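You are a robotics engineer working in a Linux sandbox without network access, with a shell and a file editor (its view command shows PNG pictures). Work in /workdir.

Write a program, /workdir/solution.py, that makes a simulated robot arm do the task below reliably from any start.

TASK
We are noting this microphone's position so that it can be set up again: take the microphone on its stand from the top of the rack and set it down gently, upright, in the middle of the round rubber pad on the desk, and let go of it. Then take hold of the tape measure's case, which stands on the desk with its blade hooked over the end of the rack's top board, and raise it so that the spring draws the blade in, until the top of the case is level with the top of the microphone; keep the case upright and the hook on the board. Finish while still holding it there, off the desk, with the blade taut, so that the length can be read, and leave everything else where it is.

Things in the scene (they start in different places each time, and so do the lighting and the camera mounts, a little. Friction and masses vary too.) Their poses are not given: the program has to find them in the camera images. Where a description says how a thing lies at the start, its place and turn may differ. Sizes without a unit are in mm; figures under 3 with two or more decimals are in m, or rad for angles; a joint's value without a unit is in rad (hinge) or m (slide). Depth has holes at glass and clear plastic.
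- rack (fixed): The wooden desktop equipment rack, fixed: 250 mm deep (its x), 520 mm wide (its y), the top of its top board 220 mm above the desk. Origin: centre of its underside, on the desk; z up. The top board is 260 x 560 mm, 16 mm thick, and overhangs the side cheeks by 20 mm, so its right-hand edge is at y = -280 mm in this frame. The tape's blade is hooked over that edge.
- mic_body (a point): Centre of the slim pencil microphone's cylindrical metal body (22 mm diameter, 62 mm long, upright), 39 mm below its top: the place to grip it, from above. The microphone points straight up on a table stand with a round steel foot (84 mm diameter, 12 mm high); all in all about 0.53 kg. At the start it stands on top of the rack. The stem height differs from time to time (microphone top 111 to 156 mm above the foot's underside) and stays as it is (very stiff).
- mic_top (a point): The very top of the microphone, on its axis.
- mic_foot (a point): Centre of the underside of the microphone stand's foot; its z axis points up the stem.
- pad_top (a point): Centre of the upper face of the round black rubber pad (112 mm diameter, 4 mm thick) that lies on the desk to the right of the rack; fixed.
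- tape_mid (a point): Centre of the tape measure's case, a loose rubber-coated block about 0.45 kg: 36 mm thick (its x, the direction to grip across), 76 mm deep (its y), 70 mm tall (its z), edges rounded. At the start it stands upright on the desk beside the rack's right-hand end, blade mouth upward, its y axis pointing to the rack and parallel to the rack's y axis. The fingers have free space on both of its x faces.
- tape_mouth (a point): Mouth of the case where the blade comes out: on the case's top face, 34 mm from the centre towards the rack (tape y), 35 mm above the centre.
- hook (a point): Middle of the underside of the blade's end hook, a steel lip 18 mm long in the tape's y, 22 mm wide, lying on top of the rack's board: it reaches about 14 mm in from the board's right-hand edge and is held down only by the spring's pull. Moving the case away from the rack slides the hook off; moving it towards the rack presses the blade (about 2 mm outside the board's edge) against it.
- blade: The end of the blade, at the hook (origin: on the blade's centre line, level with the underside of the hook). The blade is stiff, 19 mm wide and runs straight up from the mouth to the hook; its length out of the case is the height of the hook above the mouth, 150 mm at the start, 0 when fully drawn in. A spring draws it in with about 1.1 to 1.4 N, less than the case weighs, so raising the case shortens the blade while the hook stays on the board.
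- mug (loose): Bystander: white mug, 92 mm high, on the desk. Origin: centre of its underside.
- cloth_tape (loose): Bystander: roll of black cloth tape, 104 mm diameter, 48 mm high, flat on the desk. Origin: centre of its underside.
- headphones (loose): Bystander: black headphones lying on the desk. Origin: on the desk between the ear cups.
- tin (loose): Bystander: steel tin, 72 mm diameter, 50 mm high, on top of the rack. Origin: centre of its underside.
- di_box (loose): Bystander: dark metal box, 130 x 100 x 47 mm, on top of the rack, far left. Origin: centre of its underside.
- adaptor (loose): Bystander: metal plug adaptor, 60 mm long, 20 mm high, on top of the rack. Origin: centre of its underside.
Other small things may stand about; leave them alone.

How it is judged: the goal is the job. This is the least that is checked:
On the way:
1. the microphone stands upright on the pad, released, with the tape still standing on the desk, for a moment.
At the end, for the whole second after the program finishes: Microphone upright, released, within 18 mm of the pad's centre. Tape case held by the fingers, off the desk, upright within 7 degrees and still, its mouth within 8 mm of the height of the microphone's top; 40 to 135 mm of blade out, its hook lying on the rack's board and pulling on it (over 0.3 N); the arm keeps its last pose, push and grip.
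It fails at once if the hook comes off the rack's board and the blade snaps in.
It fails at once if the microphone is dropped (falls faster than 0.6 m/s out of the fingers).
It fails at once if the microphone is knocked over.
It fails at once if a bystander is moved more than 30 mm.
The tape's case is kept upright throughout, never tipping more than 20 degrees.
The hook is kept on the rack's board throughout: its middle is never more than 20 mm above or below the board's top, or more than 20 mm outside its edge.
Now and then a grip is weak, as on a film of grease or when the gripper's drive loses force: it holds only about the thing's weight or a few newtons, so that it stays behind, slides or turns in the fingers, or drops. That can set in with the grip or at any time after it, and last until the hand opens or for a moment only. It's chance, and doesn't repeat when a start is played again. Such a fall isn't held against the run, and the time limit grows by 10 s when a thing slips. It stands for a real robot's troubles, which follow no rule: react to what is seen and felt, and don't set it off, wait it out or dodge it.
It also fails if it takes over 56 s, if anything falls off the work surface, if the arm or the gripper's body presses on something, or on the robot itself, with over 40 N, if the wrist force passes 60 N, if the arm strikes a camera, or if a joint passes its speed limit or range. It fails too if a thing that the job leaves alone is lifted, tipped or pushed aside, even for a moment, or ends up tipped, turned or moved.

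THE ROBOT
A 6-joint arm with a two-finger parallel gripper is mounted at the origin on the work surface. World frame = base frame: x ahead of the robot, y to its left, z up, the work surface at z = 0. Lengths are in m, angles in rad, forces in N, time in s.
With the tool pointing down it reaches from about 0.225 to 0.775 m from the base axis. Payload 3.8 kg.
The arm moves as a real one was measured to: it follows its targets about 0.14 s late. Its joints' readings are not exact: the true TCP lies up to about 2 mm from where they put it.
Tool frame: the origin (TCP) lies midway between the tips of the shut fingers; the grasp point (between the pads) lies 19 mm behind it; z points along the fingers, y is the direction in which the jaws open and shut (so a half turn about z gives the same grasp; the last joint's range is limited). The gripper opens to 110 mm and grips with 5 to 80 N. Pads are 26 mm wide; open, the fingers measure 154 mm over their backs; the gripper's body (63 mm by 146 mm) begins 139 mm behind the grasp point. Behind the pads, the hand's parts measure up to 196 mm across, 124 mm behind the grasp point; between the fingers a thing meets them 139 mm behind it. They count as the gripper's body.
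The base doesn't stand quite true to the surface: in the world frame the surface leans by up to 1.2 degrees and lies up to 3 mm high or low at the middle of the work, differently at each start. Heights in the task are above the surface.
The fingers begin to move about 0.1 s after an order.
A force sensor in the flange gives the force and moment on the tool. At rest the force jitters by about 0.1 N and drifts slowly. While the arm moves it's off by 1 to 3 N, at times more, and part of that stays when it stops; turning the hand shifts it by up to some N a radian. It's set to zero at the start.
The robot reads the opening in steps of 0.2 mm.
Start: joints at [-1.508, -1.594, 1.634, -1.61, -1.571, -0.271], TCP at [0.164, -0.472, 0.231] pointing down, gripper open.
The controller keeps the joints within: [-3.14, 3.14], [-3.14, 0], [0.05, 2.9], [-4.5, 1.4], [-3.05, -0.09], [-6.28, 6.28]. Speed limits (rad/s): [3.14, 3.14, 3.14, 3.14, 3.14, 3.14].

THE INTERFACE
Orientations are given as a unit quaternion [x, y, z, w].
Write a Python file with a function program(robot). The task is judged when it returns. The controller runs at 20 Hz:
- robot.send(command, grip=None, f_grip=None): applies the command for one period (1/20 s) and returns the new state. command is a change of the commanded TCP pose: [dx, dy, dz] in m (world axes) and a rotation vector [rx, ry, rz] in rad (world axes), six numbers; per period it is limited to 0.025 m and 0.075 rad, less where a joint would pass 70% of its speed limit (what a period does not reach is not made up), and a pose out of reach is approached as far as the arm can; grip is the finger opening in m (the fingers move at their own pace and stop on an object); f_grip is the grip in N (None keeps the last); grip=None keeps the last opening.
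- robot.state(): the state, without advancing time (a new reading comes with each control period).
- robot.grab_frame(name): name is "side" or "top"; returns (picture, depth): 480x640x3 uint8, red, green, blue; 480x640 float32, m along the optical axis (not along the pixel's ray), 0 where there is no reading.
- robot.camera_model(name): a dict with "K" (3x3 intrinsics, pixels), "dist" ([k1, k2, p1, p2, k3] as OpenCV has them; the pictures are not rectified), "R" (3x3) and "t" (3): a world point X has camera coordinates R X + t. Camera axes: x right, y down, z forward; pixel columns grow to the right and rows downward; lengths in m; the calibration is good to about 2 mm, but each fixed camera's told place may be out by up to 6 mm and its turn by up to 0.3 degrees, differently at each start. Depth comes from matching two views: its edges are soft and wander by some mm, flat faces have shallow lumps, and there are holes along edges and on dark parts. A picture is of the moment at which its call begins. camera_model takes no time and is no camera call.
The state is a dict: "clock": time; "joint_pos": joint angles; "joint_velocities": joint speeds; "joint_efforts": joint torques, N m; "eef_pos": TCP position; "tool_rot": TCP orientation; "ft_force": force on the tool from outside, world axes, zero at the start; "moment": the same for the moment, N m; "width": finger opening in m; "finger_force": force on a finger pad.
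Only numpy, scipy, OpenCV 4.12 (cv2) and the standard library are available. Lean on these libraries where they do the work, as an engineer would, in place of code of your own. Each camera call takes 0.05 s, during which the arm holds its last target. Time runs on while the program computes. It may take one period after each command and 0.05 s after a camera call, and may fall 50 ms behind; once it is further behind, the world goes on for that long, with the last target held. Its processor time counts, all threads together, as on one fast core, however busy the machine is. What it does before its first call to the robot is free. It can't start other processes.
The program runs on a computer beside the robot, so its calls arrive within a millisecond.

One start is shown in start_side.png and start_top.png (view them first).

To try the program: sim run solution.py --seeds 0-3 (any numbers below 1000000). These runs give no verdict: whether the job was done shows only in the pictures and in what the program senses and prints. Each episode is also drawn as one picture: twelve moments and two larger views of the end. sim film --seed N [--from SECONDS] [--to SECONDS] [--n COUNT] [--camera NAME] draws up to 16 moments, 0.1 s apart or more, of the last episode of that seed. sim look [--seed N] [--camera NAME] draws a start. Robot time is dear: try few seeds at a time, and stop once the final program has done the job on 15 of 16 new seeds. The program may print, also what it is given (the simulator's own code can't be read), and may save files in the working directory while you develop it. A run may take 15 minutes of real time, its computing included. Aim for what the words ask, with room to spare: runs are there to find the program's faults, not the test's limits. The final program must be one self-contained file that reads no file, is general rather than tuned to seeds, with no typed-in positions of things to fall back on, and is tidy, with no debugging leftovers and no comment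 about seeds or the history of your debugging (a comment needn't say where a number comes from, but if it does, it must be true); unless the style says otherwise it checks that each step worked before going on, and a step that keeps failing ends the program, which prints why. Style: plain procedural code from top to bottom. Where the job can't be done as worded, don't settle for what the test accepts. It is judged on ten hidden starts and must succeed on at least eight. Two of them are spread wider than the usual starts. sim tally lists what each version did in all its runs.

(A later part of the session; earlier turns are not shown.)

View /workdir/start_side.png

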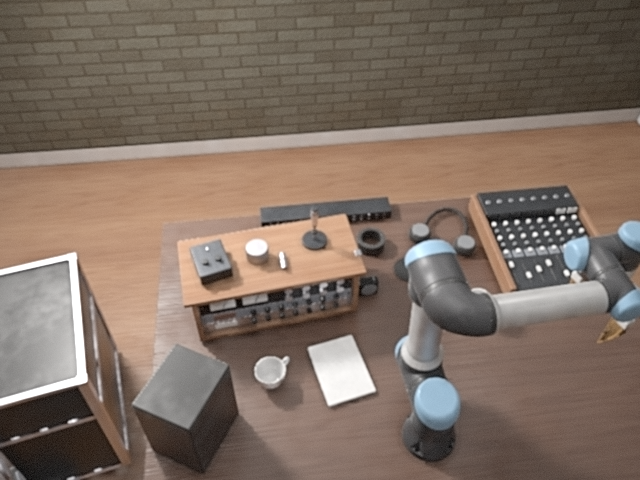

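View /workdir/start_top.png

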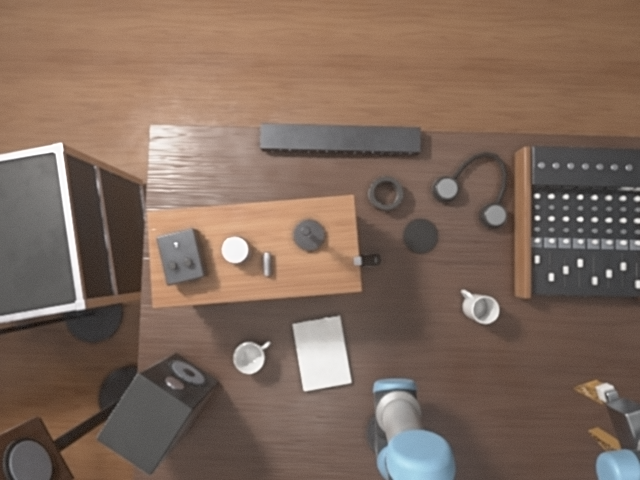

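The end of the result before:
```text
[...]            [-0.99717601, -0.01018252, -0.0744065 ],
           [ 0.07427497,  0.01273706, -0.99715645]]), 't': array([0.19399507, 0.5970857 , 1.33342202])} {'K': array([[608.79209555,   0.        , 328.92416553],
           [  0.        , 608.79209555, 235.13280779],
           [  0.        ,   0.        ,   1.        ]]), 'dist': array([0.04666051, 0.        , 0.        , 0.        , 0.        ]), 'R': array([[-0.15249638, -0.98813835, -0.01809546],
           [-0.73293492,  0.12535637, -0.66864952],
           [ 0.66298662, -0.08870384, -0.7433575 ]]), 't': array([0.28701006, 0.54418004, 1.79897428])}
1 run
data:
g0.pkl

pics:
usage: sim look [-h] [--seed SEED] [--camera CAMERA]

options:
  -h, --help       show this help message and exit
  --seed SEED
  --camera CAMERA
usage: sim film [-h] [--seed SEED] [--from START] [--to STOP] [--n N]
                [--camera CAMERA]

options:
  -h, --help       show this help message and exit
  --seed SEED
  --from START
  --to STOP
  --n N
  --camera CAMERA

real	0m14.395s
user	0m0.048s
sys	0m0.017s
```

```bash
cd /workdir; cat > grab.py <<'E'
import numpy as np, pickle, time, os
def program(robot):
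    d={'state':robot.state()}
    for c in ('top','side'):
        d[c+'_m']=robot.camera_model(c)
        d[c]=[robot.grab_frame(c) for _ in range(5)]
    n='%08d'%int(abs(d['top_m']['t'][0])*1e7)
    pickle.dump(d,open('data/h%s.pkl'%n,'wb'))
    print(n,[(-d[c+'_m']['R'].T@d[c+'_m']['t']).round(3) for c in ('top','side')],d['state']['eef_pos'])
E
time sim run grab.py --seeds 1-11; ls data pics
```

```text
seed 1: ran (1.8 s)
  peaks (forces smoothed over 0.04 s; joint_speed as a share of its limit): {'wrist_N': 0.03, 'joint_speed': 0.0}
  printed:
    01775622 [array([0.516, 0.221, 1.357]), array([-0.706,  0.393,  1.718])] [ 0.1638207  -0.47240024  0.23110148]
seed 2: ran (1.8 s)
  peaks (forces smoothed over 0.04 s; joint_speed as a share of its limit): {'wrist_N': 0.03, 'joint_speed': 0.0}
  printed:
    02306502 [array([0.486, 0.172, 1.356]), array([-0.755,  0.379,  1.702])] [ 0.16382637 -0.47239827  0.23110148]
seed 3: ran (1.8 s)
  peaks (forces smoothed over 0.04 s; joint_speed as a share of its limit): {'wrist_N': 0.03, 'joint_speed': 0.0}
  printed:
    01866538 [array([0.492, 0.179, 1.386]), array([-0.767,  0.395,  1.666])] [ 0.1638207  -0.47240024  0.23110148]
seed 4: ran (1.8 s)
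  peaks (forces smoothed over 0.04 s; joint_speed as a share of its limit): {'wrist_N': 0.04, 'joint_speed': 0.0}
  printed:
    02069519 [array([0.526, 0.195, 1.383]), array([-0.738,  0.409,  1.713])] [ 0.1638207  -0.47240024  0.23110148]
seed 5: ran (1.8 s)
  peaks (forces smoothed over 0.04 s; joint_speed as a share of its limit): {'wrist_N': 0.03, 'joint_speed': 0.0}
  printed:
    01932612 [array([0.497, 0.174, 1.386]), array([-0.744,  0.361,  1.718])] [ 0.1638207  -0.47240024  0.23110148]
seed 6: ran (1.8 s)
  peaks (forces smoothed over 0.04 s; joint_speed as a share of its limit): {'wrist_N': 0.02, 'joint_speed': 0.0}
  printed:
    01766121 [array([0.508, 0.198, 1.357]), array([-0.725,  0.412,  1.71 ])] [ 0.1638207  -0.47240024  0.23110148]
seed 7: ran (1.8 s)
  peaks (forces smoothed over 0.04 s; joint_speed as a share of its limit): {'wrist_N': 0.02, 'joint_speed': 0.0}
  printed:
    02028443 [array([0.465, 0.176, 1.364]), array([-0.774,  0.361,  1.687])] [ 0.1638207  -0.47240024  0.23110148]
seed 8: ran (1.8 s)
  peaks (forces smoothed over 0.04 s; joint_speed as a share of its limit): {'wrist_N': 0.04, 'joint_speed': 0.0}
  printed:
    01875986 [array([0.503, 0.215, 1.39 ]), array([-0.714,  0.414,  1.704])] [ 0.1638207  -0.47240024  0.23110148]
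seed 9: ran (1.8 s)
  peaks (forces smoothed over 0.04 s; joint_speed as a share of its limit): {'wrist_N': 0.05, 'joint_speed': 0.0}
  printed:
    02069595 [array([0.526, 0.203, 1.373]), array([-0.735,  0.427,  1.715])] [ 0.16382612 -0.47239418  0.23110028]
seed 10: ran (1.8 s)
  peaks (forces smoothed over 0.04 s; joint_speed as a share of its limit): {'wrist_N': 0.03, 'joint_speed': 0.0}
  printed:
    02510363 [array([0.508, 0.181, 1.379]), array([-0.717,  0.404,  1.715])] [ 0.1638207  -0.47240024  0.23110148]
seed 11: ran (1.8 s)
  peaks (forces smoothed over 0.04 s; joint_speed as a share of its limit): {'wrist_N': 0.03, 'joint_speed': 0.0}
  printed:
    02227402 [array([0.494, 0.209, 1.387]), array([-0.747,  0.391,  1.691])] [ 0.16382637 -0.47239827  0.23110148]
11 run
data:
g0.pkl
h01766121.pkl
h01775622.pkl
h01866538.pkl
h01875986.pkl
h01932612.pkl
h02028443.pkl
h02069519.pkl
h02069595.pkl
h02227402.pkl
h02306502.pkl
h02510363.pkl

pics:

real	0m40.071s
user	0m0.045s
sys	0m0.008s
```

```bash
cd /workdir; cat > dv.py <<'E'
import numpy as np,cv2,pickle
names=['g0','h01775622','h02306502','h01866538','h02069519','h01932612','h01766121','h02028443','h01875986','h02069595','h02510363','h02227402']
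def load(i): return pickle.load(open('data/%s.pkl'%names[i],'rb'))
def cloud(m,d):
    v,u=np.mgrid[:480,:640]
    n=cv2.undistortPoints(np.stack([u,v],-1).reshape(-1,1,2).astype(np.float64),m['K'],m['dist']).reshape(480,640,2)
    P=np.dstack([n,np.ones((480,640))])*d[...,None]
    return (P-m['t'])@m['R']
def tile(L,n):
    while len(L)%n: L.append(L[0]*0)
    return np.vstack([np.hstack(L[i:i+n]) for i in range(0,len(L),n)])
E
python3 -c "
from dv import *
for c in ('top','side'):
  cv2.imwrite('pics/all_%s.png'%c,tile([load(i)[c][0][0][80:420,100:600,::-1] for i in range(12)],3))
d=load(0)
L=[]
for c,sl in (('top',np.s_[160:320,270:470]),('side',np.s_[170:330,260:460])):
  im=np.mean([f[0] for f in d[c]],0).astype(np.uint8)
  D=np.array([f[1] for f in d[c]]); print(np.median(D.std(0)),(D==0).mean())
  z=cloud(d[c+'_m'],D[0])[...,2]
  zc=cv2.applyColorMap(np.clip((z+.02)/.4*255,0,255).astype(np.uint8),cv2.COLORMAP_TURBO); zc[D[0]==0]=0
  L+=[cv2.resize(im[sl][...,::-1],None,fx=4,fy=4,interpolation=cv2.INTER_CUBIC),cv2.resize(zc[sl],None,fx=4,fy=4,interpolation=0)]
cv2.imwrite('pics/z.png',tile(L,2))
"
```

View /workdir/pics/all_top.png

View /workdir/pics/all_side.png

View /workdir/pics/z.png

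```text
0.0035381562 0.04139214409722222
0.0094310865 0.06193359375
```

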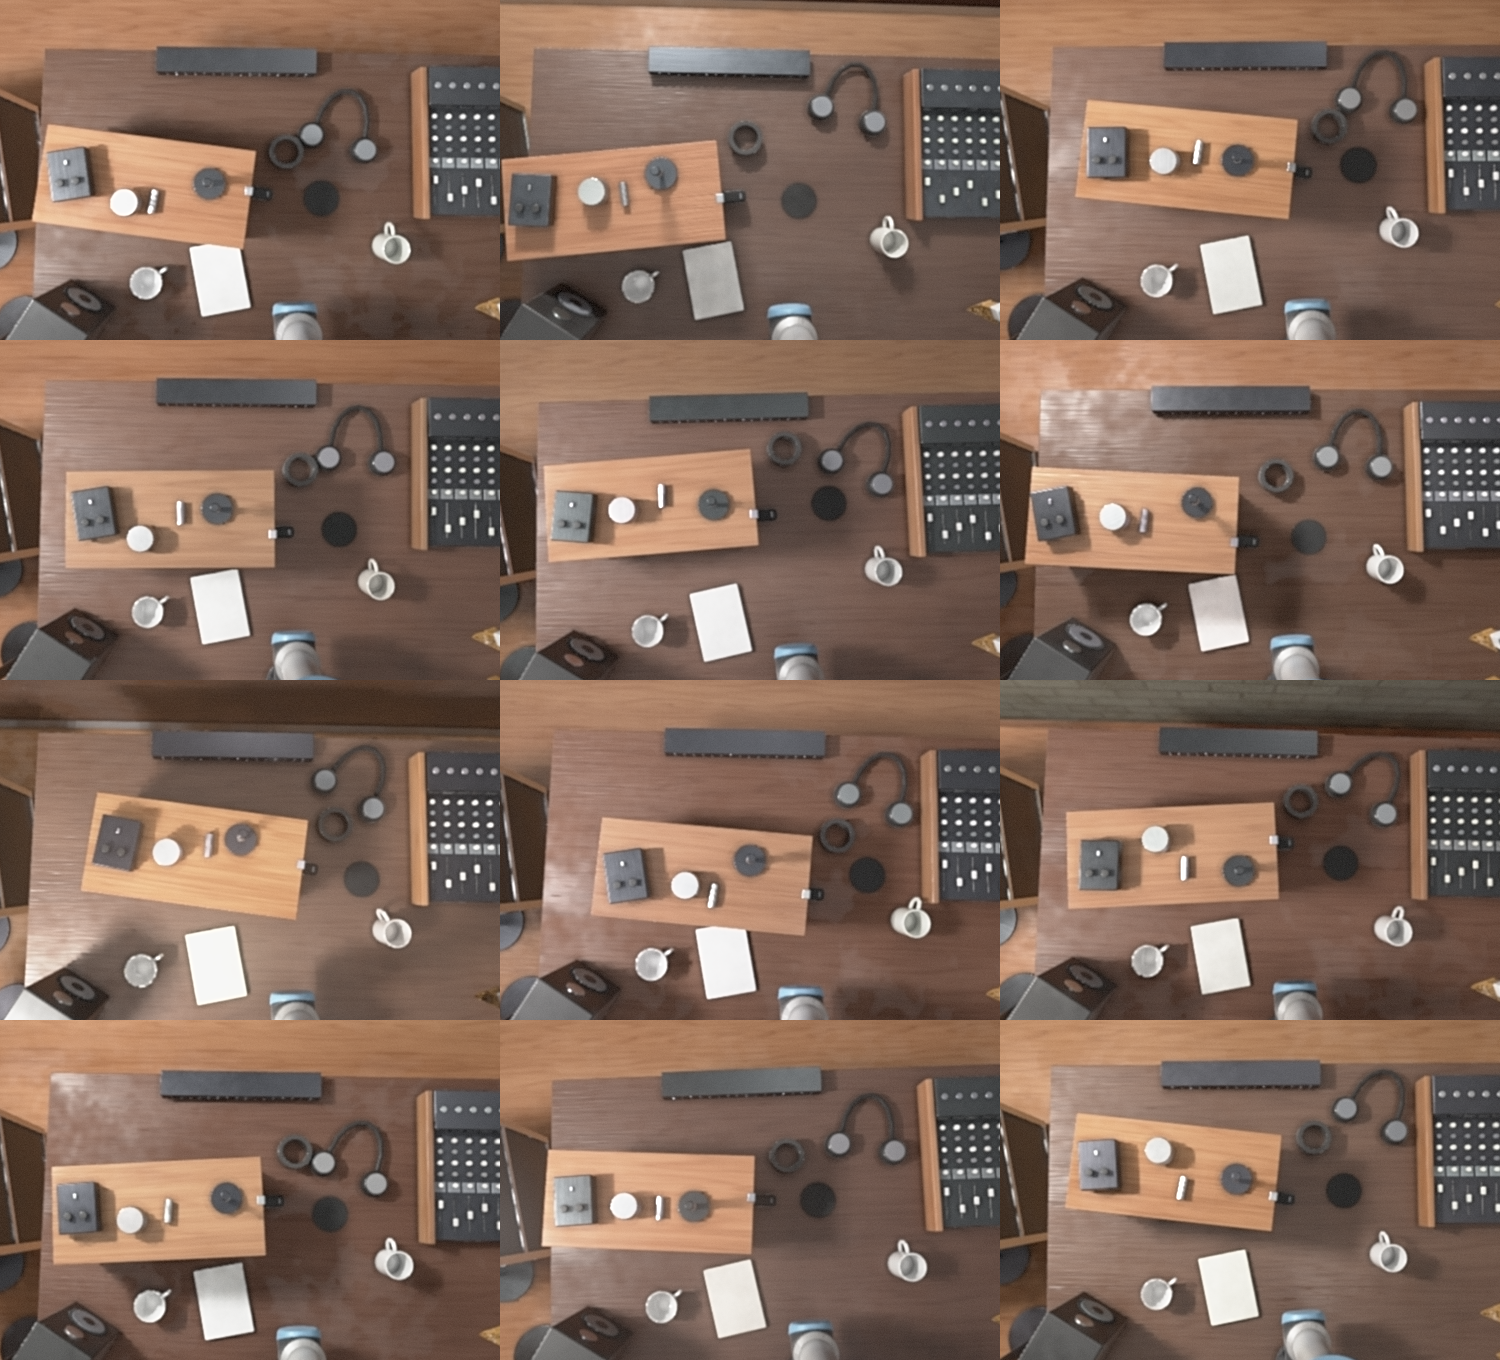

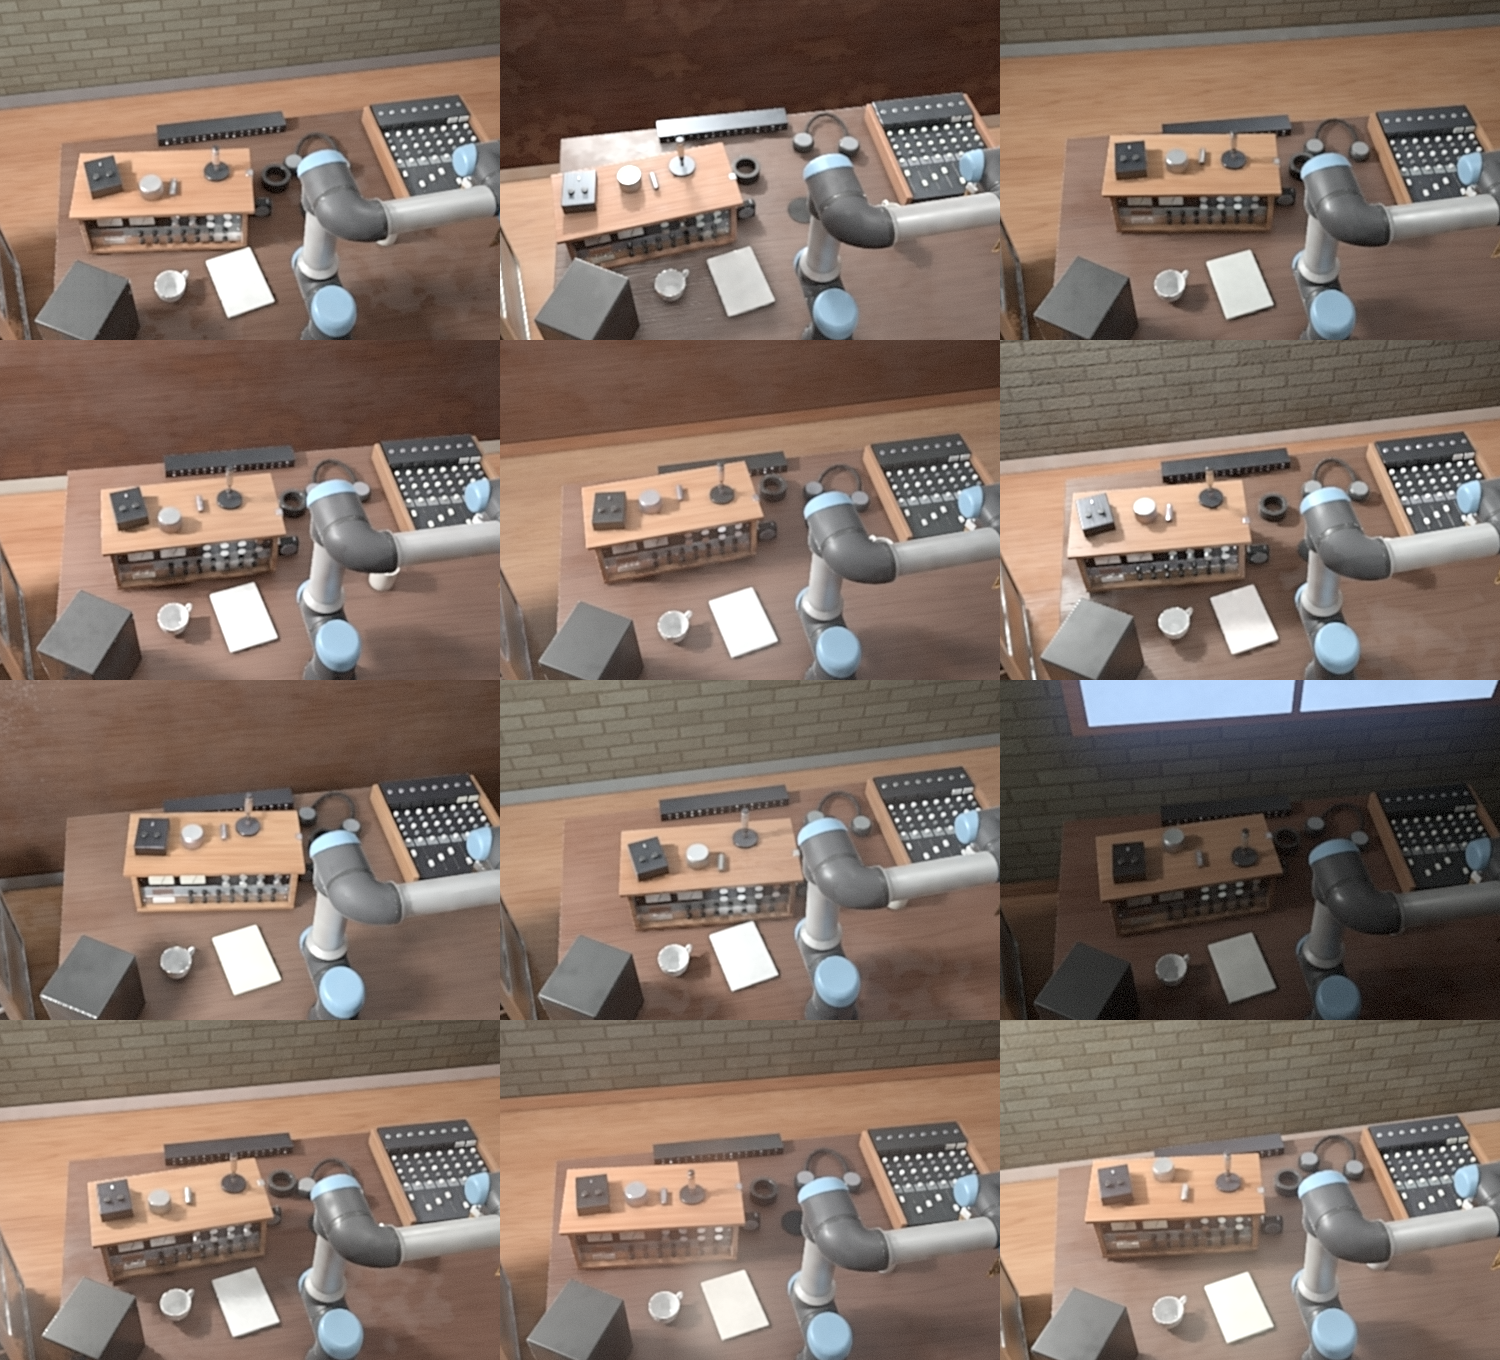

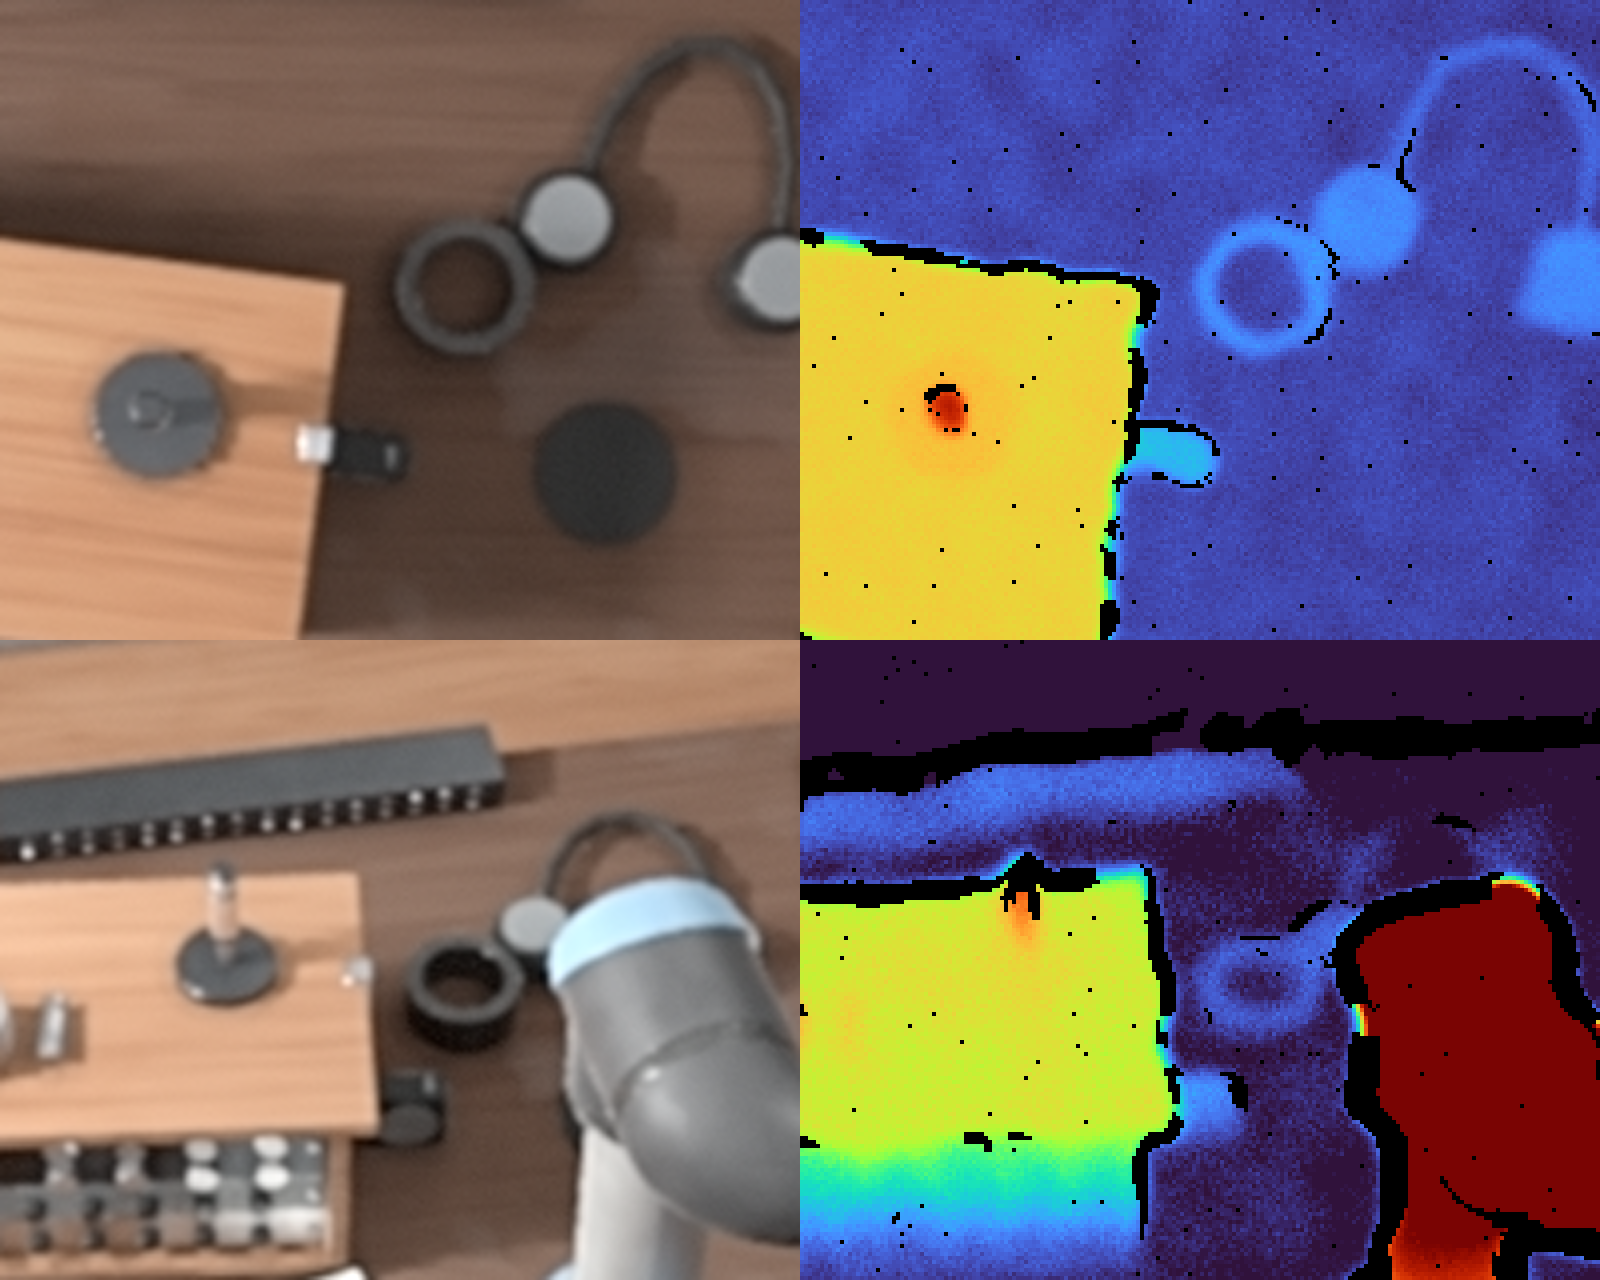

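```bash
cd /workdir; cat > t1.py <<'E'
from dv import *
np.set_printoptions(precision=4,suppress=True)
def fit(P,z0):
    s=abs(P[:,2]-z0)<.03
    for t in (.015,.008,.006,.006):
        A=np.c_[P[:,0]-.5,P[:,1]-.05,np.ones(len(P))]
        c=np.linalg.lstsq(A[s],P[s,2],rcond=None)[0]; r=P[:,2]-A@c; s=abs(r)<t
    return c,r[s].std()
L=[];M=[]
for i in range(12):
    d=load(i);o=[]
    for c in ('top','side'):
        D=np.array([f[1] for f in d[c]]); D=D.sum(0)/np.maximum((D>0).sum(0),1)
        C=cloud(d[c+'_m'],D);P=C.reshape(-1,3)
        P=P[(P[:,0]>.1)&(P[:,0]<.8)&(P[:,1]>-.4)&(P[:,1]<.7)]
        a,s=fit(P,0);b,s2=fit(P,.22);o+=[np.degrees(a[:2]).round(2),round(a[2]*1e3,1),np.degrees(b[:2]).round(2),round(b[2]*1e3,1),'|']
        if c=='top':
            r=C[...,2]-(a[0]*(C[...,0]-.5)+a[1]*(C[...,1]-.05)+a[2]); r=np.where(r>.15,r-.22,r)
            L.append(cv2.applyColorMap(np.clip((r+.01)/.02*255,0,255).astype(np.uint8),cv2.COLORMAP_TURBO)[80:420,100:600])
    print(i,*o)
cv2.imwrite('pics/r.png',tile(L[:6],3))
E
python3 t1.py
```

View /workdir/pics/r.png

```text
0 [-0.13  0.6 ] 9.7 [-0.17  0.6 ] 228.7 | [0.09 0.94] -11.4 [0.1  0.37] 209.2 |
1 [-1.06  0.21] -3.7 [-0.9   0.24] 216.2 | [-1.04  0.1 ] 1.6 [-0.54  0.31] 216.6 |
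2 [0.2  0.89] -0.1 [-0.02  0.99] 219.7 | [0.39 0.93] 5.3 [1.39 0.89] 220.8 |
3 [1.03 0.1 ] 7.4 [1.01 0.14] 225.8 | [1.61 0.21] 1.6 [0.64 0.5 ] 215.0 |
4 [-0.68 -0.1 ] -1.7 [-0.81 -0.07] 217.9 | [-0.66  0.05] 4.9 [0.22 0.21] 217.3 |
5 [-0.02  0.94] -5.1 [-0.08  1.02] 213.9 | [0.06 1.23] 8.4 [0.64 1.43] 222.6 |
6 [-0.79  0.04] 4.5 [-0.63 -0.01] 224.3 | [-0.73  0.11] 13.0 [ 0.31 -0.05] 231.3 |
7 [0.78 0.88] -0.8 [0.8  0.87] 218.9 | [0.27 0.94] -4.4 [0.15 1.16] 211.6 |
8 [-0.38 -0.14] 4.8 [-0.39 -0.2 ] 224.7 | [-0.34 -0.16] 7.7 [ 0.04 -0.29] 223.4 |
9 [-0.77 -0.47] -2.2 [-0.68 -0.48] 218.4 | [-0.47  0.14] -7.0 [-0.34  0.19] 207.3 |
10 [-0.98  0.67] 3.9 [-1.03  0.76] 222.6 | [-0.5   0.56] -0.9 [-0.22  0.76] 216.5 |
11 [ 0.25 -0.4 ] -2.1 [ 0.33 -0.28] 216.9 | [ 0.65 -0.26] 8.7 [ 0.48 -0.28] 225.1 |
```

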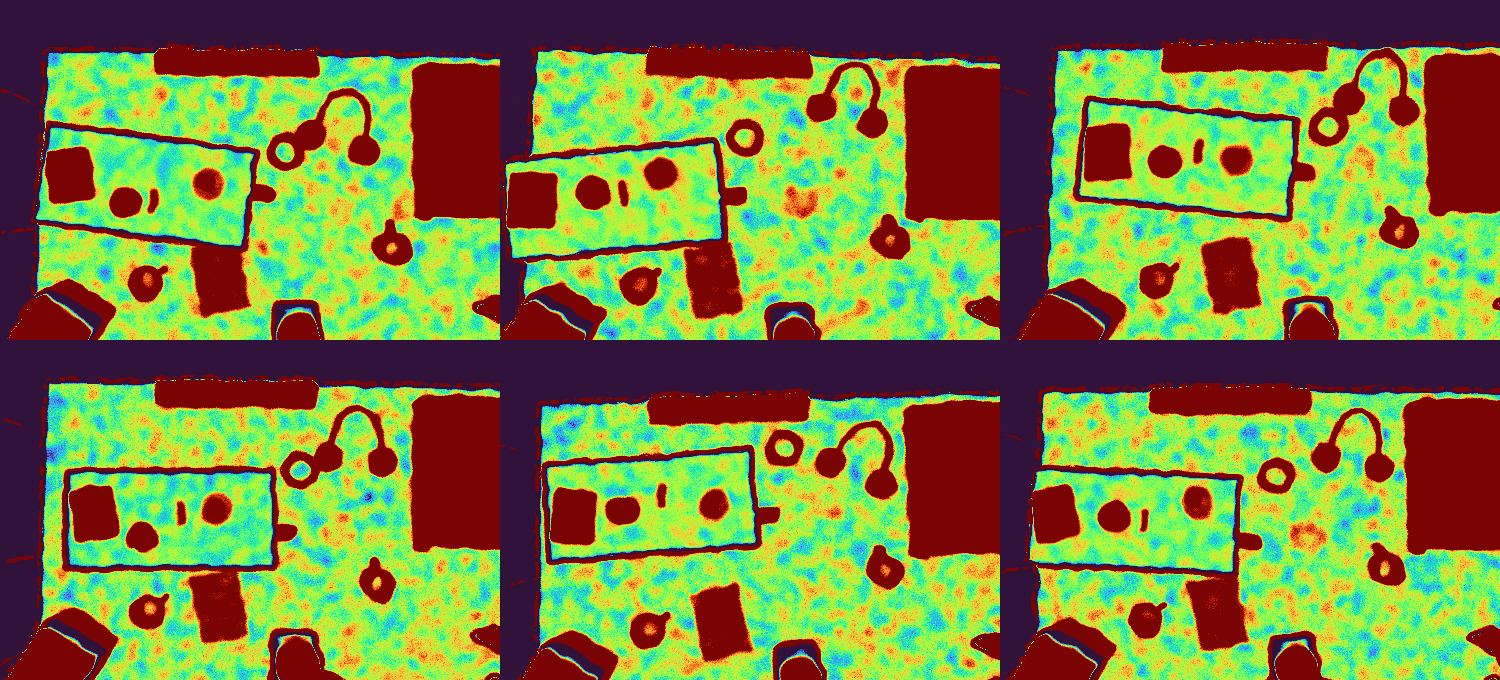

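```bash
cd /workdir; cat > perc.py <<'E'
import cv2
import numpy as np
from scipy import ndimage
from scipy.optimize import least_squares
from scipy.spatial.transform import Rotation

BOARD_HEIGHT = 0.220
BOARD_DEPTH = 0.260
BOARD_WIDTH = 0.560
FOOT_RADIUS = 0.042
FOOT_HEIGHT = 0.012
PAD_RADIUS = 0.056
PAD_HEIGHT = 0.004
CASE_HEIGHT = 0.070
CASE_OUT = 0.036


class Failed(Exception):
    """A step did not work; the text says why."""


# ---------------------------------------------------------------- seeing

def pixel_rays(cam):
    """Direction (x, y, 1) of every pixel in the camera's own frame."""
    v, u = np.mgrid[:480, :640].astype(np.float32)
    xy = cv2.undistortPoints(np.dstack([u, v]).reshape(-1, 1, 2), cam["K"], cam["dist"])
    return np.dstack([xy.reshape(480, 640, 2), np.ones((480, 640), np.float32)])


def look(robot, cam, frames):
    """Mean picture and point cloud (NaN in holes) of some frames from the top camera."""
    shots = [robot.grab_frame("top") for _ in range(frames)]
    picture = np.mean([s[0] for s in shots], axis=0, dtype=np.float32)
    depths = np.array([s[1] for s in shots])
    seen = (depths > 0).sum(axis=0)
    depth = np.where(2 * seen > frames, depths.sum(axis=0) / np.maximum(seen, 1), np.nan)
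    return picture, (cam["rays"] * depth[..., None] - cam["t"]) @ cam["R"]


def sample(image, cam, points):
    """Values of an image at the places where points (..., 3) appear in it."""
    p = points @ cam["R"].T + cam["t"]
    xy = p[..., :2] / p[..., 2:]
    r2 = (xy ** 2).sum(axis=-1, keepdims=True)
    k1, k2, _, _, k3 = cam["dist"]
    xy = xy * (1 + r2 * (k1 + r2 * (k2 + r2 * k3)))
    uv = (xy * np.diag(cam["K"])[:2] + cam["K"][:2, 2]).astype(np.float32)
    return cv2.remap(image.astype(np.float32), uv, None, cv2.INTER_LINEAR, borderMode=cv2.BORDER_REPLICATE)


def in_frame(cam, axes, origin):
    """The camera model expressed in another frame."""
    return dict(cam, R=cam["R"] @ axes, t=cam["R"] @ origin + cam["t"])


def grid(xs, ys, z):
    x, y = np.meshgrid(xs, ys, indexing="ij")
    return np.dstack([x, y, np.full_like(x, z)])


def woodiness(colours):
    """High on wood, near zero on grey and black things, however they are lit."""
    return (colours[..., 0] - colours[..., 2]) / (colours.sum(axis=-1) + 15)


def edge_offsets(profiles, offsets):
    """Where each row of colours changes most, and by how much."""
    slope = np.linalg.norm(ndimage.gaussian_filter1d(profiles, 3, axis=1, order=1, mode="nearest"), axis=-1)
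    return offsets[slope.argmax(axis=1)], slope.max(axis=1)


def find_desk(cloud):
    """Axes and origin of a frame that lies in the desk's surface."""
    p = cloud[::3, ::3].reshape(-1, 3)
    p = p[(np.hypot(p[:, 0], p[:, 1]) < 0.9) & (abs(p[:, 2]) < 0.04)]
    if len(p) < 1000:
        raise Failed("the desk is not in view")
    a = np.c_[p[:, :2], np.ones(len(p))]
    plane = np.array([0, 0, np.median(p[:, 2])])
    for band in (0.02, 0.01, 0.006, 0.006):
        near = abs(a @ plane - p[:, 2]) < band
        plane = np.linalg.lstsq(a[near], p[near, 2], rcond=None)[0]
    lean = Rotation.from_rotvec([plane[1], -plane[0], 0])
    return lean.as_matrix(), np.array([0, 0, plane[2]])


def find_rack(picture, cloud, cam):
    """Axes and origin of the scene frame: the rack's axes, on the desk below the middle of the board's right edge."""
    axes, origin = find_desk(cloud)
    cam = in_frame(cam, axes, origin)
    local = (cloud - origin) @ axes
    level = ndimage.binary_opening(ndimage.binary_closing(abs(local[..., 2] - BOARD_HEIGHT) < 0.012), iterations=2)
    labels, count = ndimage.label(level)
    best = None
    for label in 1 + np.argsort(-np.bincount(labels.ravel())[1:])[:4]:
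        p = local[labels == label]
        centre, size, angle = cv2.minAreaRect(p[np.isfinite(p[:, 0]), :2].astype(np.float32))
        misfit = abs(min(size) - BOARD_DEPTH) + abs(max(size) - BOARD_WIDTH)
        if misfit < 0.12 and (best is None or misfit < best[0]):
            best = misfit, np.array(centre), max(size), np.radians(angle + (90 if size[0] > size[1] else 0))
    if best is None:
        raise Failed("the rack's top board is not in view")
    _, centre, length, yaw = best
    yaw = (yaw + np.pi / 2) % np.pi - np.pi / 2
    pose = np.r_[centre + length / 2 * np.array([np.sin(yaw), -np.cos(yaw)]), yaw]

    # Depth edges are soft, so the front, back and right edges are refined in the picture.
    along = np.linspace(0.01, 0.40, 60)
    across = np.linspace(-0.12, 0.12, 50)
    half = np.full(60, BOARD_DEPTH / 2)
    rim = np.r_[np.c_[half, along], np.c_[-half, along], np.c_[across, 0 * across]]
    outward = np.repeat([[1, 0], [-1, 0], [0, -1]], [60, 60, 50], axis=0)
    for reach in (0.02, 0.008):
        turn = Rotation.from_euler("z", pose[2]).as_matrix()
        offsets = np.arange(-reach, reach, 0.0005)
        xy = rim[:, None] + offsets[:, None] * outward[:, None]
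        points = np.dstack([xy, np.full(xy.shape[:2], BOARD_HEIGHT)]) @ turn.T + [*pose[:2], 0]
        found, _ = edge_offsets(sample(picture, cam, points), offsets)
        a = np.c_[outward, rim[:, 0] * outward[:, 1] - rim[:, 1] * outward[:, 0], np.ones(len(rim))]
        fit = least_squares(lambda c: a @ c - found, np.zeros(4), loss="cauchy", f_scale=0.001)
        pose += np.r_[turn[:2, :2] @ fit.x[:2], fit.x[2]]
    if np.median(abs(fit.fun)) > 0.002:
        raise Failed("the edges of the rack's board are not clear")
    return axes @ Rotation.from_euler("z", pose[2]).as_matrix(), origin + axes @ [*pose[:2], 0]


def find_disc(picture, heights, cam, xs, ys, z, radius, plausible, what):
    """Centre of a grey or black disc on wood, at height z; plausible(height map, disc) rules places out."""
    step = xs[1] - xs[0]
    points = grid(xs, ys, z)
    wood = woodiness(sample(picture, cam, points))
    n = int((radius + 0.014) / step)
    r = np.hypot(*np.mgrid[-n:n + 1, -n:n + 1]) * step
    disc = (r < radius - 0.003).astype(np.float32)
    ring = ((r > radius + 0.003) & (r < radius + 0.012)).astype(np.float32)
    score = cv2.filter2D(wood, -1, ring / ring.sum() - disc / disc.sum())
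    score[~plausible(sample(heights, cam, points), disc / disc.sum())] = 0
    centre = points[np.unravel_index(score.argmax(), score.shape)].copy()
    if score.max() < 0.02:
        raise Failed(what + " is not in view")
    angles = np.linspace(0, 2 * np.pi, 72, endpoint=False)
    outward = np.c_[np.cos(angles), np.sin(angles), 0 * angles]
    offsets = np.arange(-0.007, 0.007, 0.0005)
    for _ in range(2):
        found, _ = edge_offsets(sample(picture, cam, centre + (radius + offsets[:, None]) * outward[:, None]), offsets)
        fit = least_squares(lambda c: outward[:, :2] @ c[:2] + c[2] - found, np.zeros(3), loss="cauchy", f_scale=0.001)
        centre[:2] += fit.x[:2]
    print('   ',what,score.max().round(3),(fit.x[2]*1e3).round(1),(np.median(abs(fit.fun))*1e3).round(1))
    if np.median(abs(fit.fun)) > 0.003:
        raise Failed("the outline of " + what + " is not round")
    return centre


def find_foot(picture, heights, cam, base, xs, ys):
    """Centre of the microphone's foot: a low disc with something tall on it."""
    def low_with_stem(h, disc):
        low = cv2.filter2D((abs(h - base - 0.01) < 0.022).astype(np.float32), -1, disc) > 0.4
        tall = (np.isnan(h) | (h > base + 0.06)).astype(np.float32)
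        return low & (cv2.filter2D(tall, -1, disc) > 0.02)
    return find_disc(picture, heights, cam, xs, ys, base + FOOT_HEIGHT, FOOT_RADIUS, low_with_stem, "the microphone's foot")


def find_pad(picture, heights, cam):
    def flat(h, disc):
        return cv2.filter2D((abs(h) > 0.016).astype(np.float32), -1, disc) < 0.1
    xs, ys = np.arange(-0.3, 0.3, 0.002), np.arange(-0.5, -0.02, 0.002)
    return find_disc(picture, heights, cam, xs, ys, PAD_HEIGHT, PAD_RADIUS, flat, "the pad")


def find_case(picture, heights, cam):
    """Centre of the tape case's top face: it stands straight below the hook."""
    xs = np.arange(-0.15, 0.15, 0.0005)
    top = sample(heights, cam, grid(xs, np.arange(-0.062, -0.035, 0.002), CASE_HEIGHT))
    raised = ndimage.uniform_filter1d((abs(top - CASE_HEIGHT) < 0.02).mean(axis=1), 72)
    wood = woodiness(sample(picture, cam, grid(xs, np.arange(0.003, 0.011, 0.001), BOARD_HEIGHT))).mean(axis=1)
    contrast = (np.roll(wood, 32) + np.roll(wood, -32)) / 2 - ndimage.uniform_filter1d(wood, 40)
    contrast[(raised < 0.25) | (abs(xs) > BOARD_DEPTH / 2 - 0.012)] = 0
    if contrast.max() < 0.03:
        raise Failed("the tape's hook and case are not in view")
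    x = xs[contrast.argmax()]
    offsets = np.arange(-0.007, 0.007, 0.0005)
    sides = [x + side + np.median(edge_offsets(sample(picture, cam, grid(x + side + offsets, np.arange(-0.06, -0.035, 0.002), CASE_HEIGHT).transpose(1,0,2)), offsets)[0]) for side in (-0.018,0.018)]
    print('    hook',x.round(4),contrast.max().round(3),raised[contrast.argmax()].round(2),np.mean(sides).round(4),np.diff(sides).round(4),xs[raised.argmax()].round(4))
    return np.array([x, -CASE_OUT, CASE_HEIGHT])
E
cat > t2.py <<'E'
from dv import load,tile
from perc import *
import time
np.set_printoptions(precision=4,suppress=True)
class Rb:
    def __init__(s,d): s.f=list(d['top'])
    def grab_frame(s,n): return s.f.pop()
L=[]
for i in range(12):
    d=load(i);cam=d['top_m'];t=time.time();cam['rays']=pixel_rays(cam)
    pic,cl=look(Rb(d),cam,5)
    ax,o=find_rack(pic,cl,cam); c=in_frame(cam,ax,o); h=((cl-o)@ax)[...,2]
    foot=find_foot(pic,h,c,.22,np.arange(-.14,.14,.002),np.arange(-.01,.56,.002))
    pad=find_pad(pic,h,c); case=find_case(pic,h,c)
    loc=(cl-o)@ax; m=np.hypot(*(loc[...,:2]-foot[:2]).transpose(2,0,1))<.015
    print(i,o,np.degrees(np.arctan2(ax[1,0],ax[0,0])).round(1),foot,pad,case,np.sort(h[m])[-5:].mean().round(3)-.22,round(time.time()-t,2))
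    xs=np.arange(.15,-.15,-.001);ys=np.arange(.25,-.3,-.001)
    im=sample(pic,c,grid(xs,ys,.22))
    im[:,262:]=sample(pic,c,grid(xs,ys,.07))[:,262:]
    im[:,335:]=sample(pic,c,grid(xs,ys,.004))[:,335:]
    im=im.astype(np.uint8)[...,::-1].copy()
    P=lambda x,y:(int(round(250-y*1e3)),int(round(150-x*1e3)))
    cv2.rectangle(im,P(.13,.3),P(-.13,0),(0,255,0),1)
    cv2.circle(im,P(*foot[:2]),42,(0,255,0),1);cv2.circle(im,P(*pad[:2]),56,(0,255,0),1)
    cv2.rectangle(im,P(case[0]+.018,.002),P(case[0]-.018,-.074),(0,255,255),1)
    L.append(im)
cv2.imwrite('pics/r.png',tile(L,3))
E
python3 t2.py
```

View /workdir/pics/r.png

```text
    the microphone's foot 0.17 2.2 1.2
    the pad 0.106 0.8 0.6
    hook 0.0225 0.12 0.82 0.0238 [0.0325] 0.0215
0 [0.4801 0.1418 0.0106] -6.8 [0.029  0.1058 0.232 ] [ 0.0326 -0.2299  0.004 ] [ 0.0225 -0.036   0.07  ] 0.11300000000000002 0.46
    the microphone's foot 0.168 2.3 0.9
    the pad 0.072 0.6 0.5
    hook -0.021 0.103 0.88 -0.0237 [0.0315] -0.023
1 [ 0.5092  0.2104 -0.0032] 6.3 [0.0525 0.1497 0.232 ] [-0.056  -0.2418  0.004 ] [-0.021 -0.036  0.07 ] 0.13099999999999998 0.4
    the microphone's foot 0.177 0.8 0.8
    the pad 0.086 0.7 0.3
    hook 0.005 0.106 0.86 0.0035 [0.032] 0.0025
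2 [0.5521 0.0563 0.0001] -5.7 [0.007  0.1442 0.232 ] [ 0.0462 -0.2216  0.004 ] [ 0.005 -0.036  0.07 ] 0.13599999999999998 0.35
    the microphone's foot 0.141 1.5 1.0
    the pad 0.092 -0.2 0.4
    hook -0.041 0.088 0.8 -0.0407 [0.0345] -0.044
3 [0.5162 0.0682 0.0078] 1.1 [0.0263 0.1503 0.232 ] [-0.0353 -0.2223  0.004 ] [-0.041 -0.036  0.07 ] 0.148 0.33
    the microphone's foot 0.147 1.2 0.7
    the pad 0.081 0.4 0.5
    hook -0.045 0.096 0.86 -0.048 [0.034] -0.0475
4 [ 0.6074  0.1195 -0.0033] 3.2 [-0.0138  0.1082  0.232 ] [-0.0236 -0.2479  0.004 ] [-0.045 -0.036  0.07 ] 0.149 0.33
    the microphone's foot 0.144 -0.1 0.7
    the pad 0.102 0.5 0.5
    hook -0.045 0.097 0.84 -0.0465 [0.029] -0.0465
5 [ 0.5094  0.1675 -0.0031] -3.2 [0.0544 0.1082 0.232 ] [-0.0234 -0.2353  0.004 ] [-0.045 -0.036  0.07 ] 0.143 0.42
    the microphone's foot 0.13 1.2 1.1
    the pad 0.068 0.5 0.5
    hook 0.0125 0.098 0.88 0.0123 [0.0345] 0.0115
6 [ 0.5253 -0.0034  0.004 ] -6.6 [0.055  0.1673 0.232 ] [ 0.0065 -0.2246  0.004 ] [ 0.0125 -0.036   0.07  ] 0.147 0.43
    the microphone's foot 0.154 1.7 1.1
    the pad 0.127 0.4 0.7
    hook -0.0225 0.096 0.79 -0.0227 [0.0335] -0.025
7 [ 0.4745  0.0037 -0.0018] -3.6 [0.0503 0.1558 0.232 ] [ 0.0493 -0.2135  0.004 ] [-0.0225 -0.036   0.07  ] 0.13099999999999998 0.42
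    the microphone's foot 0.151 1.9 1.2
    the pad 0.11 0.6 0.6
    hook 0.0285 0.102 0.88 0.029 [0.034] 0.0275
8 [0.559  0.0714 0.0042] 3.9 [-0.0506  0.1019  0.232 ] [-0.04  -0.227  0.004] [ 0.0285 -0.036   0.07  ] 0.12699999999999997 0.42
    the microphone's foot 0.153 -0.0 0.5
    the pad 0.108 0.7 0.7
    hook 0.0145 0.1 0.9 0.014 [0.033] 0.0145
9 [ 0.5348  0.1203 -0.0034] 3.7 [0.0235 0.0936 0.232 ] [-0.0325 -0.2214  0.004 ] [ 0.0145 -0.036   0.07  ] 0.144 0.26
    the microphone's foot 0.127 2.5 0.9
    the pad 0.067 0.5 0.5
    hook 0.019 0.105 0.74 0.0185 [0.032] 0.016
10 [0.5169 0.1627 0.0048] -3.7 [-0.0097  0.1518  0.232 ] [ 0.0275 -0.2068  0.004 ] [ 0.019 -0.036  0.07 ] 0.11000000000000001 0.32
    the microphone's foot 0.173 1.1 1.0
    the pad 0.08 0.5 0.5
    hook -0.036 0.116 0.88 -0.0375 [0.033] -0.038
11 [ 0.5512  0.0878 -0.0022] -6.5 [-0.0027  0.1066  0.232 ] [ 0.0105 -0.2332  0.004 ] [-0.036 -0.036  0.07 ] 0.142 0.28
```

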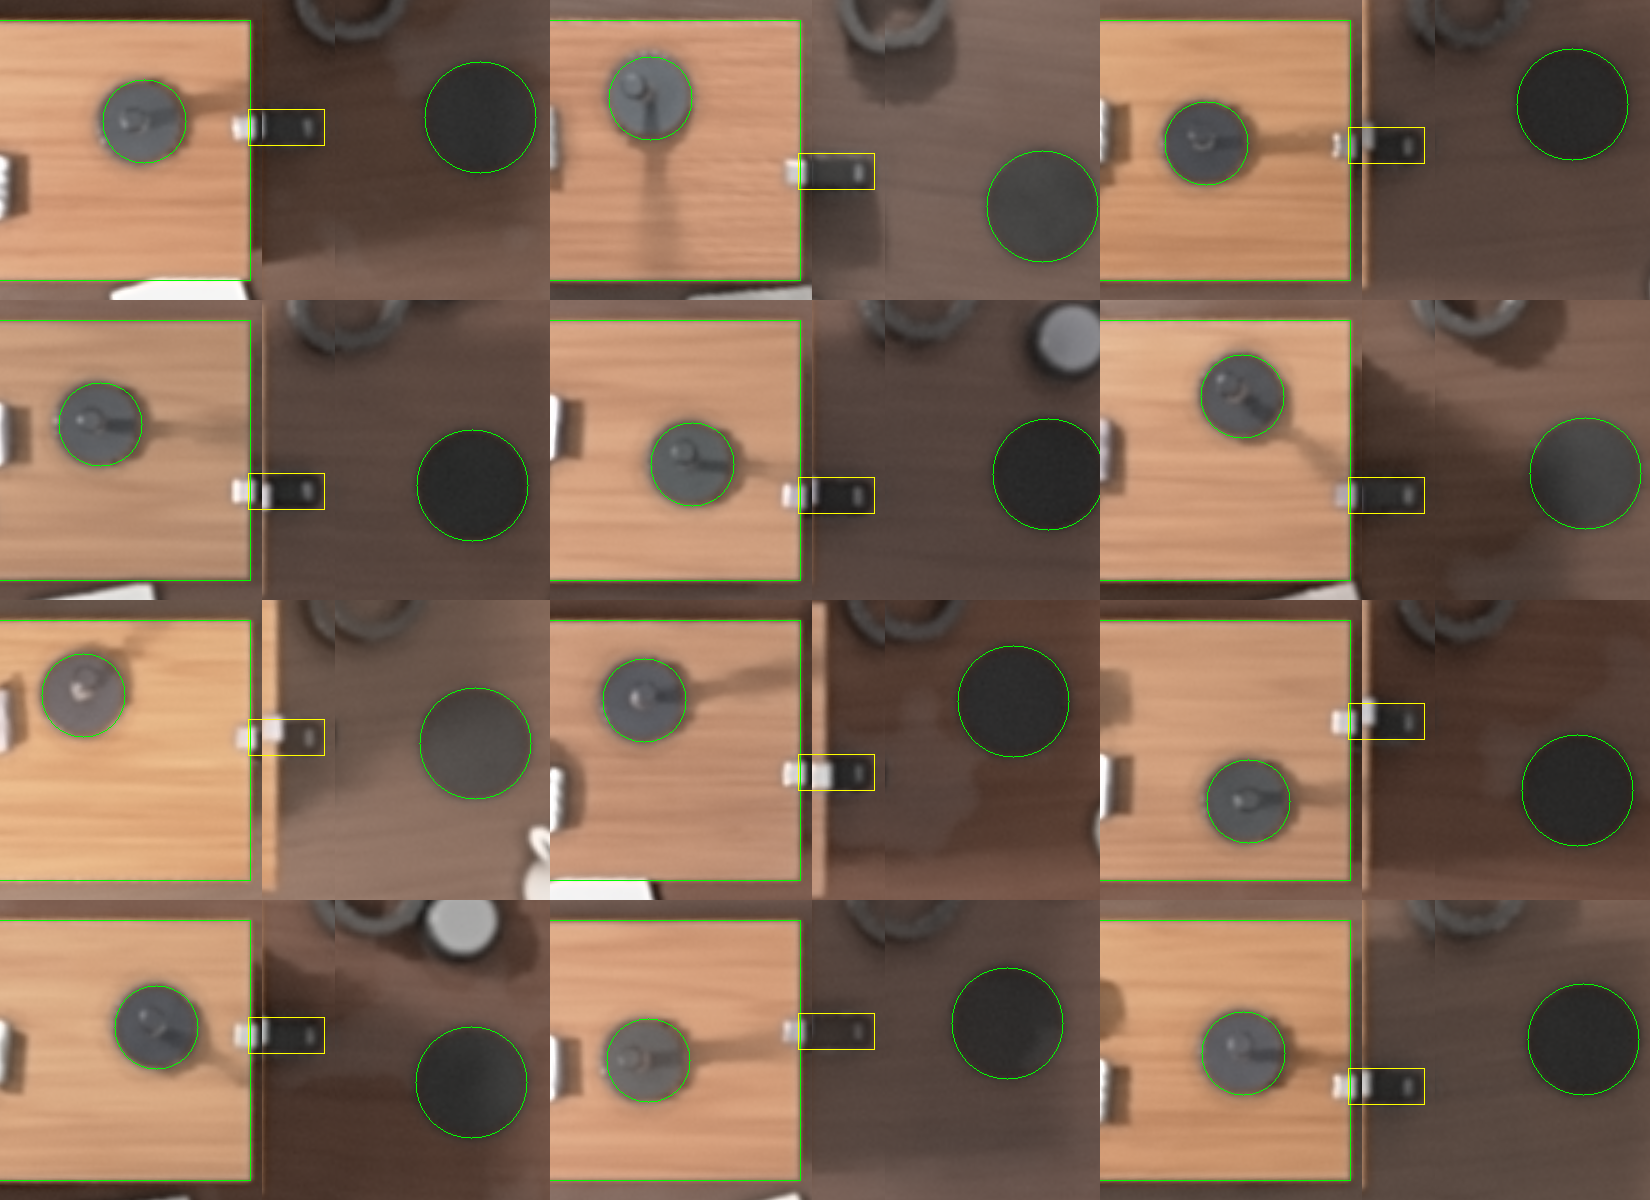

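```bash
cd /workdir; cat perc.py > ex1.py; cat >> ex1.py <<'E'
import pickle
LOG=[]
def step(robot,arm,pos,rot,**k):
    s=robot.send(np.r_[pos-arm['pos'],(rot*arm['rot'].inv()).as_rotvec()],**k); arm['pos']=pos.copy();arm['rot']=rot
    LOG.append((arm['tag'],pos.copy(),s)); return s
def move(robot,arm,pos,rot,v=.3,**k):
    p0,r0=arm['pos'],arm['rot'];w=(rot*r0.inv()).as_rotvec();d=np.linalg.norm(pos-p0)
    T=max(1.5*d/v,1.5*np.linalg.norm(w)/1.0,np.sqrt(6*d/1.0),.1);n=int(np.ceil(T*20))
    for i in range(1,n+1):
        u=i/n;u=u*u*(3-2*u);step(robot,arm,p0+u*(pos-p0),Rotation.from_rotvec(u*w)*r0,**k)
def wait(robot,arm,n,**k):
    for _ in range(n): s=step(robot,arm,arm['pos'],arm['rot'],**k)
    return s
def touch(robot,arm,d,v,mx):
    wait(robot,arm,6);f0=wait(robot,arm,1)['ft_force']
    for i in range(int(mx/v*20)):
        s=step(robot,arm,arm['pos']+d*v/20,arm['rot'])
        if -(s['ft_force']-f0)@d>4:break
    wait(robot,arm,8)
def program(robot):
    cam=robot.camera_model('top');cam['rays']=pixel_rays(cam)
    pic,cl=look(robot,cam,5)
    ax,o=find_rack(pic,cl,cam); c=in_frame(cam,ax,o); h=((cl-o)@ax)[...,2]
    foot=find_foot(pic,h,c,.22,np.arange(-.14,.14,.002),np.arange(-.01,.56,.002))
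    pad=find_pad(pic,h,c); case=find_case(pic,h,c)
    s=robot.state();print(s['clock'])
    arm=dict(pos=s['eef_pos'],rot=Rotation.from_quat(s['tool_rot']),tag='go')
    W=lambda *p:o+ax@np.array(p)
    H=lambda t:Rotation.from_matrix(ax)*Rotation.from_euler('x',t,degrees=True)*Rotation.from_matrix([[0,1,0],[1,0,0],[0,0,-1]])
    shots=[]
    def shot():
        s=wait(robot,arm,10);shots.append((s,[robot.grab_frame('top') for _ in range(3)],robot.grab_frame('side')))
    move(robot,arm,W(case[0],-.036,.30),H(25),grip=.06);shot()
    move(robot,arm,W(case[0],-.036,.30),H(45));shot()
    wait(robot,arm,10,grip=0,f_grip=20);shot()
    move(robot,arm,W(case[0],-.036,.30),H(0));shot()
    xx=-.09 if case[0]>0 else .09
    move(robot,arm,W(xx,.03,.24),H(0));arm['tag']='top';touch(robot,arm,-ax[:,2],.015,.04);arm['tag']='go'
    move(robot,arm,W(xx,.03,.24),H(0));move(robot,arm,W(xx,-.035,.24),H(0));move(robot,arm,W(xx,-.035,.208),H(0))
    arm['tag']='right';touch(robot,arm,ax[:,1],.015,.04);arm['tag']='go'
    move(robot,arm,W(xx,-.035,.208),H(0));move(robot,arm,W(xx,-.035,.24),H(0));move(robot,arm,W(-.165,.03,.24),H(0));move(robot,arm,W(-.165,.03,.208),H(0))
    arm['tag']='front';touch(robot,arm,ax[:,0],.015,.04);arm['tag']='go'
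    move(robot,arm,W(-.165,.03,.208),H(0));move(robot,arm,W(-.165,.03,.25),H(0));move(robot,arm,W(case[0],-.06,.27),H(25),grip=.06)
    move(robot,arm,W(case[0],-.045,.09),H(25));shot()
    pickle.dump(dict(log=LOG,shots=shots,cam=cam,side=robot.camera_model('side'),ax=ax,o=o,pic=pic,cl=cl,case=case),open('data/ex1.pkl','wb'))
E
sim run ex1.py --seeds 0; ls pics
```

```text
seed 0: ran (27.08 s, 0.23 s of it while the program computed)
  peaks (forces smoothed over 0.04 s; joint_speed as a share of its limit): {'wrist_N': 23.53, 'joint_speed': 0.28}
  printed:
        the microphone's foot 0.17 2.2 1.1
        the pad 0.106 0.7 0.6
        hook 0.0225 0.12 0.83 0.024 [0.033] 0.022
    0.35
seed 0 drawn, picture: /workdir/pics/film_13_0.png
1 run
all_side.png
all_top.png
film_13_0.png
r.png
z.png
```

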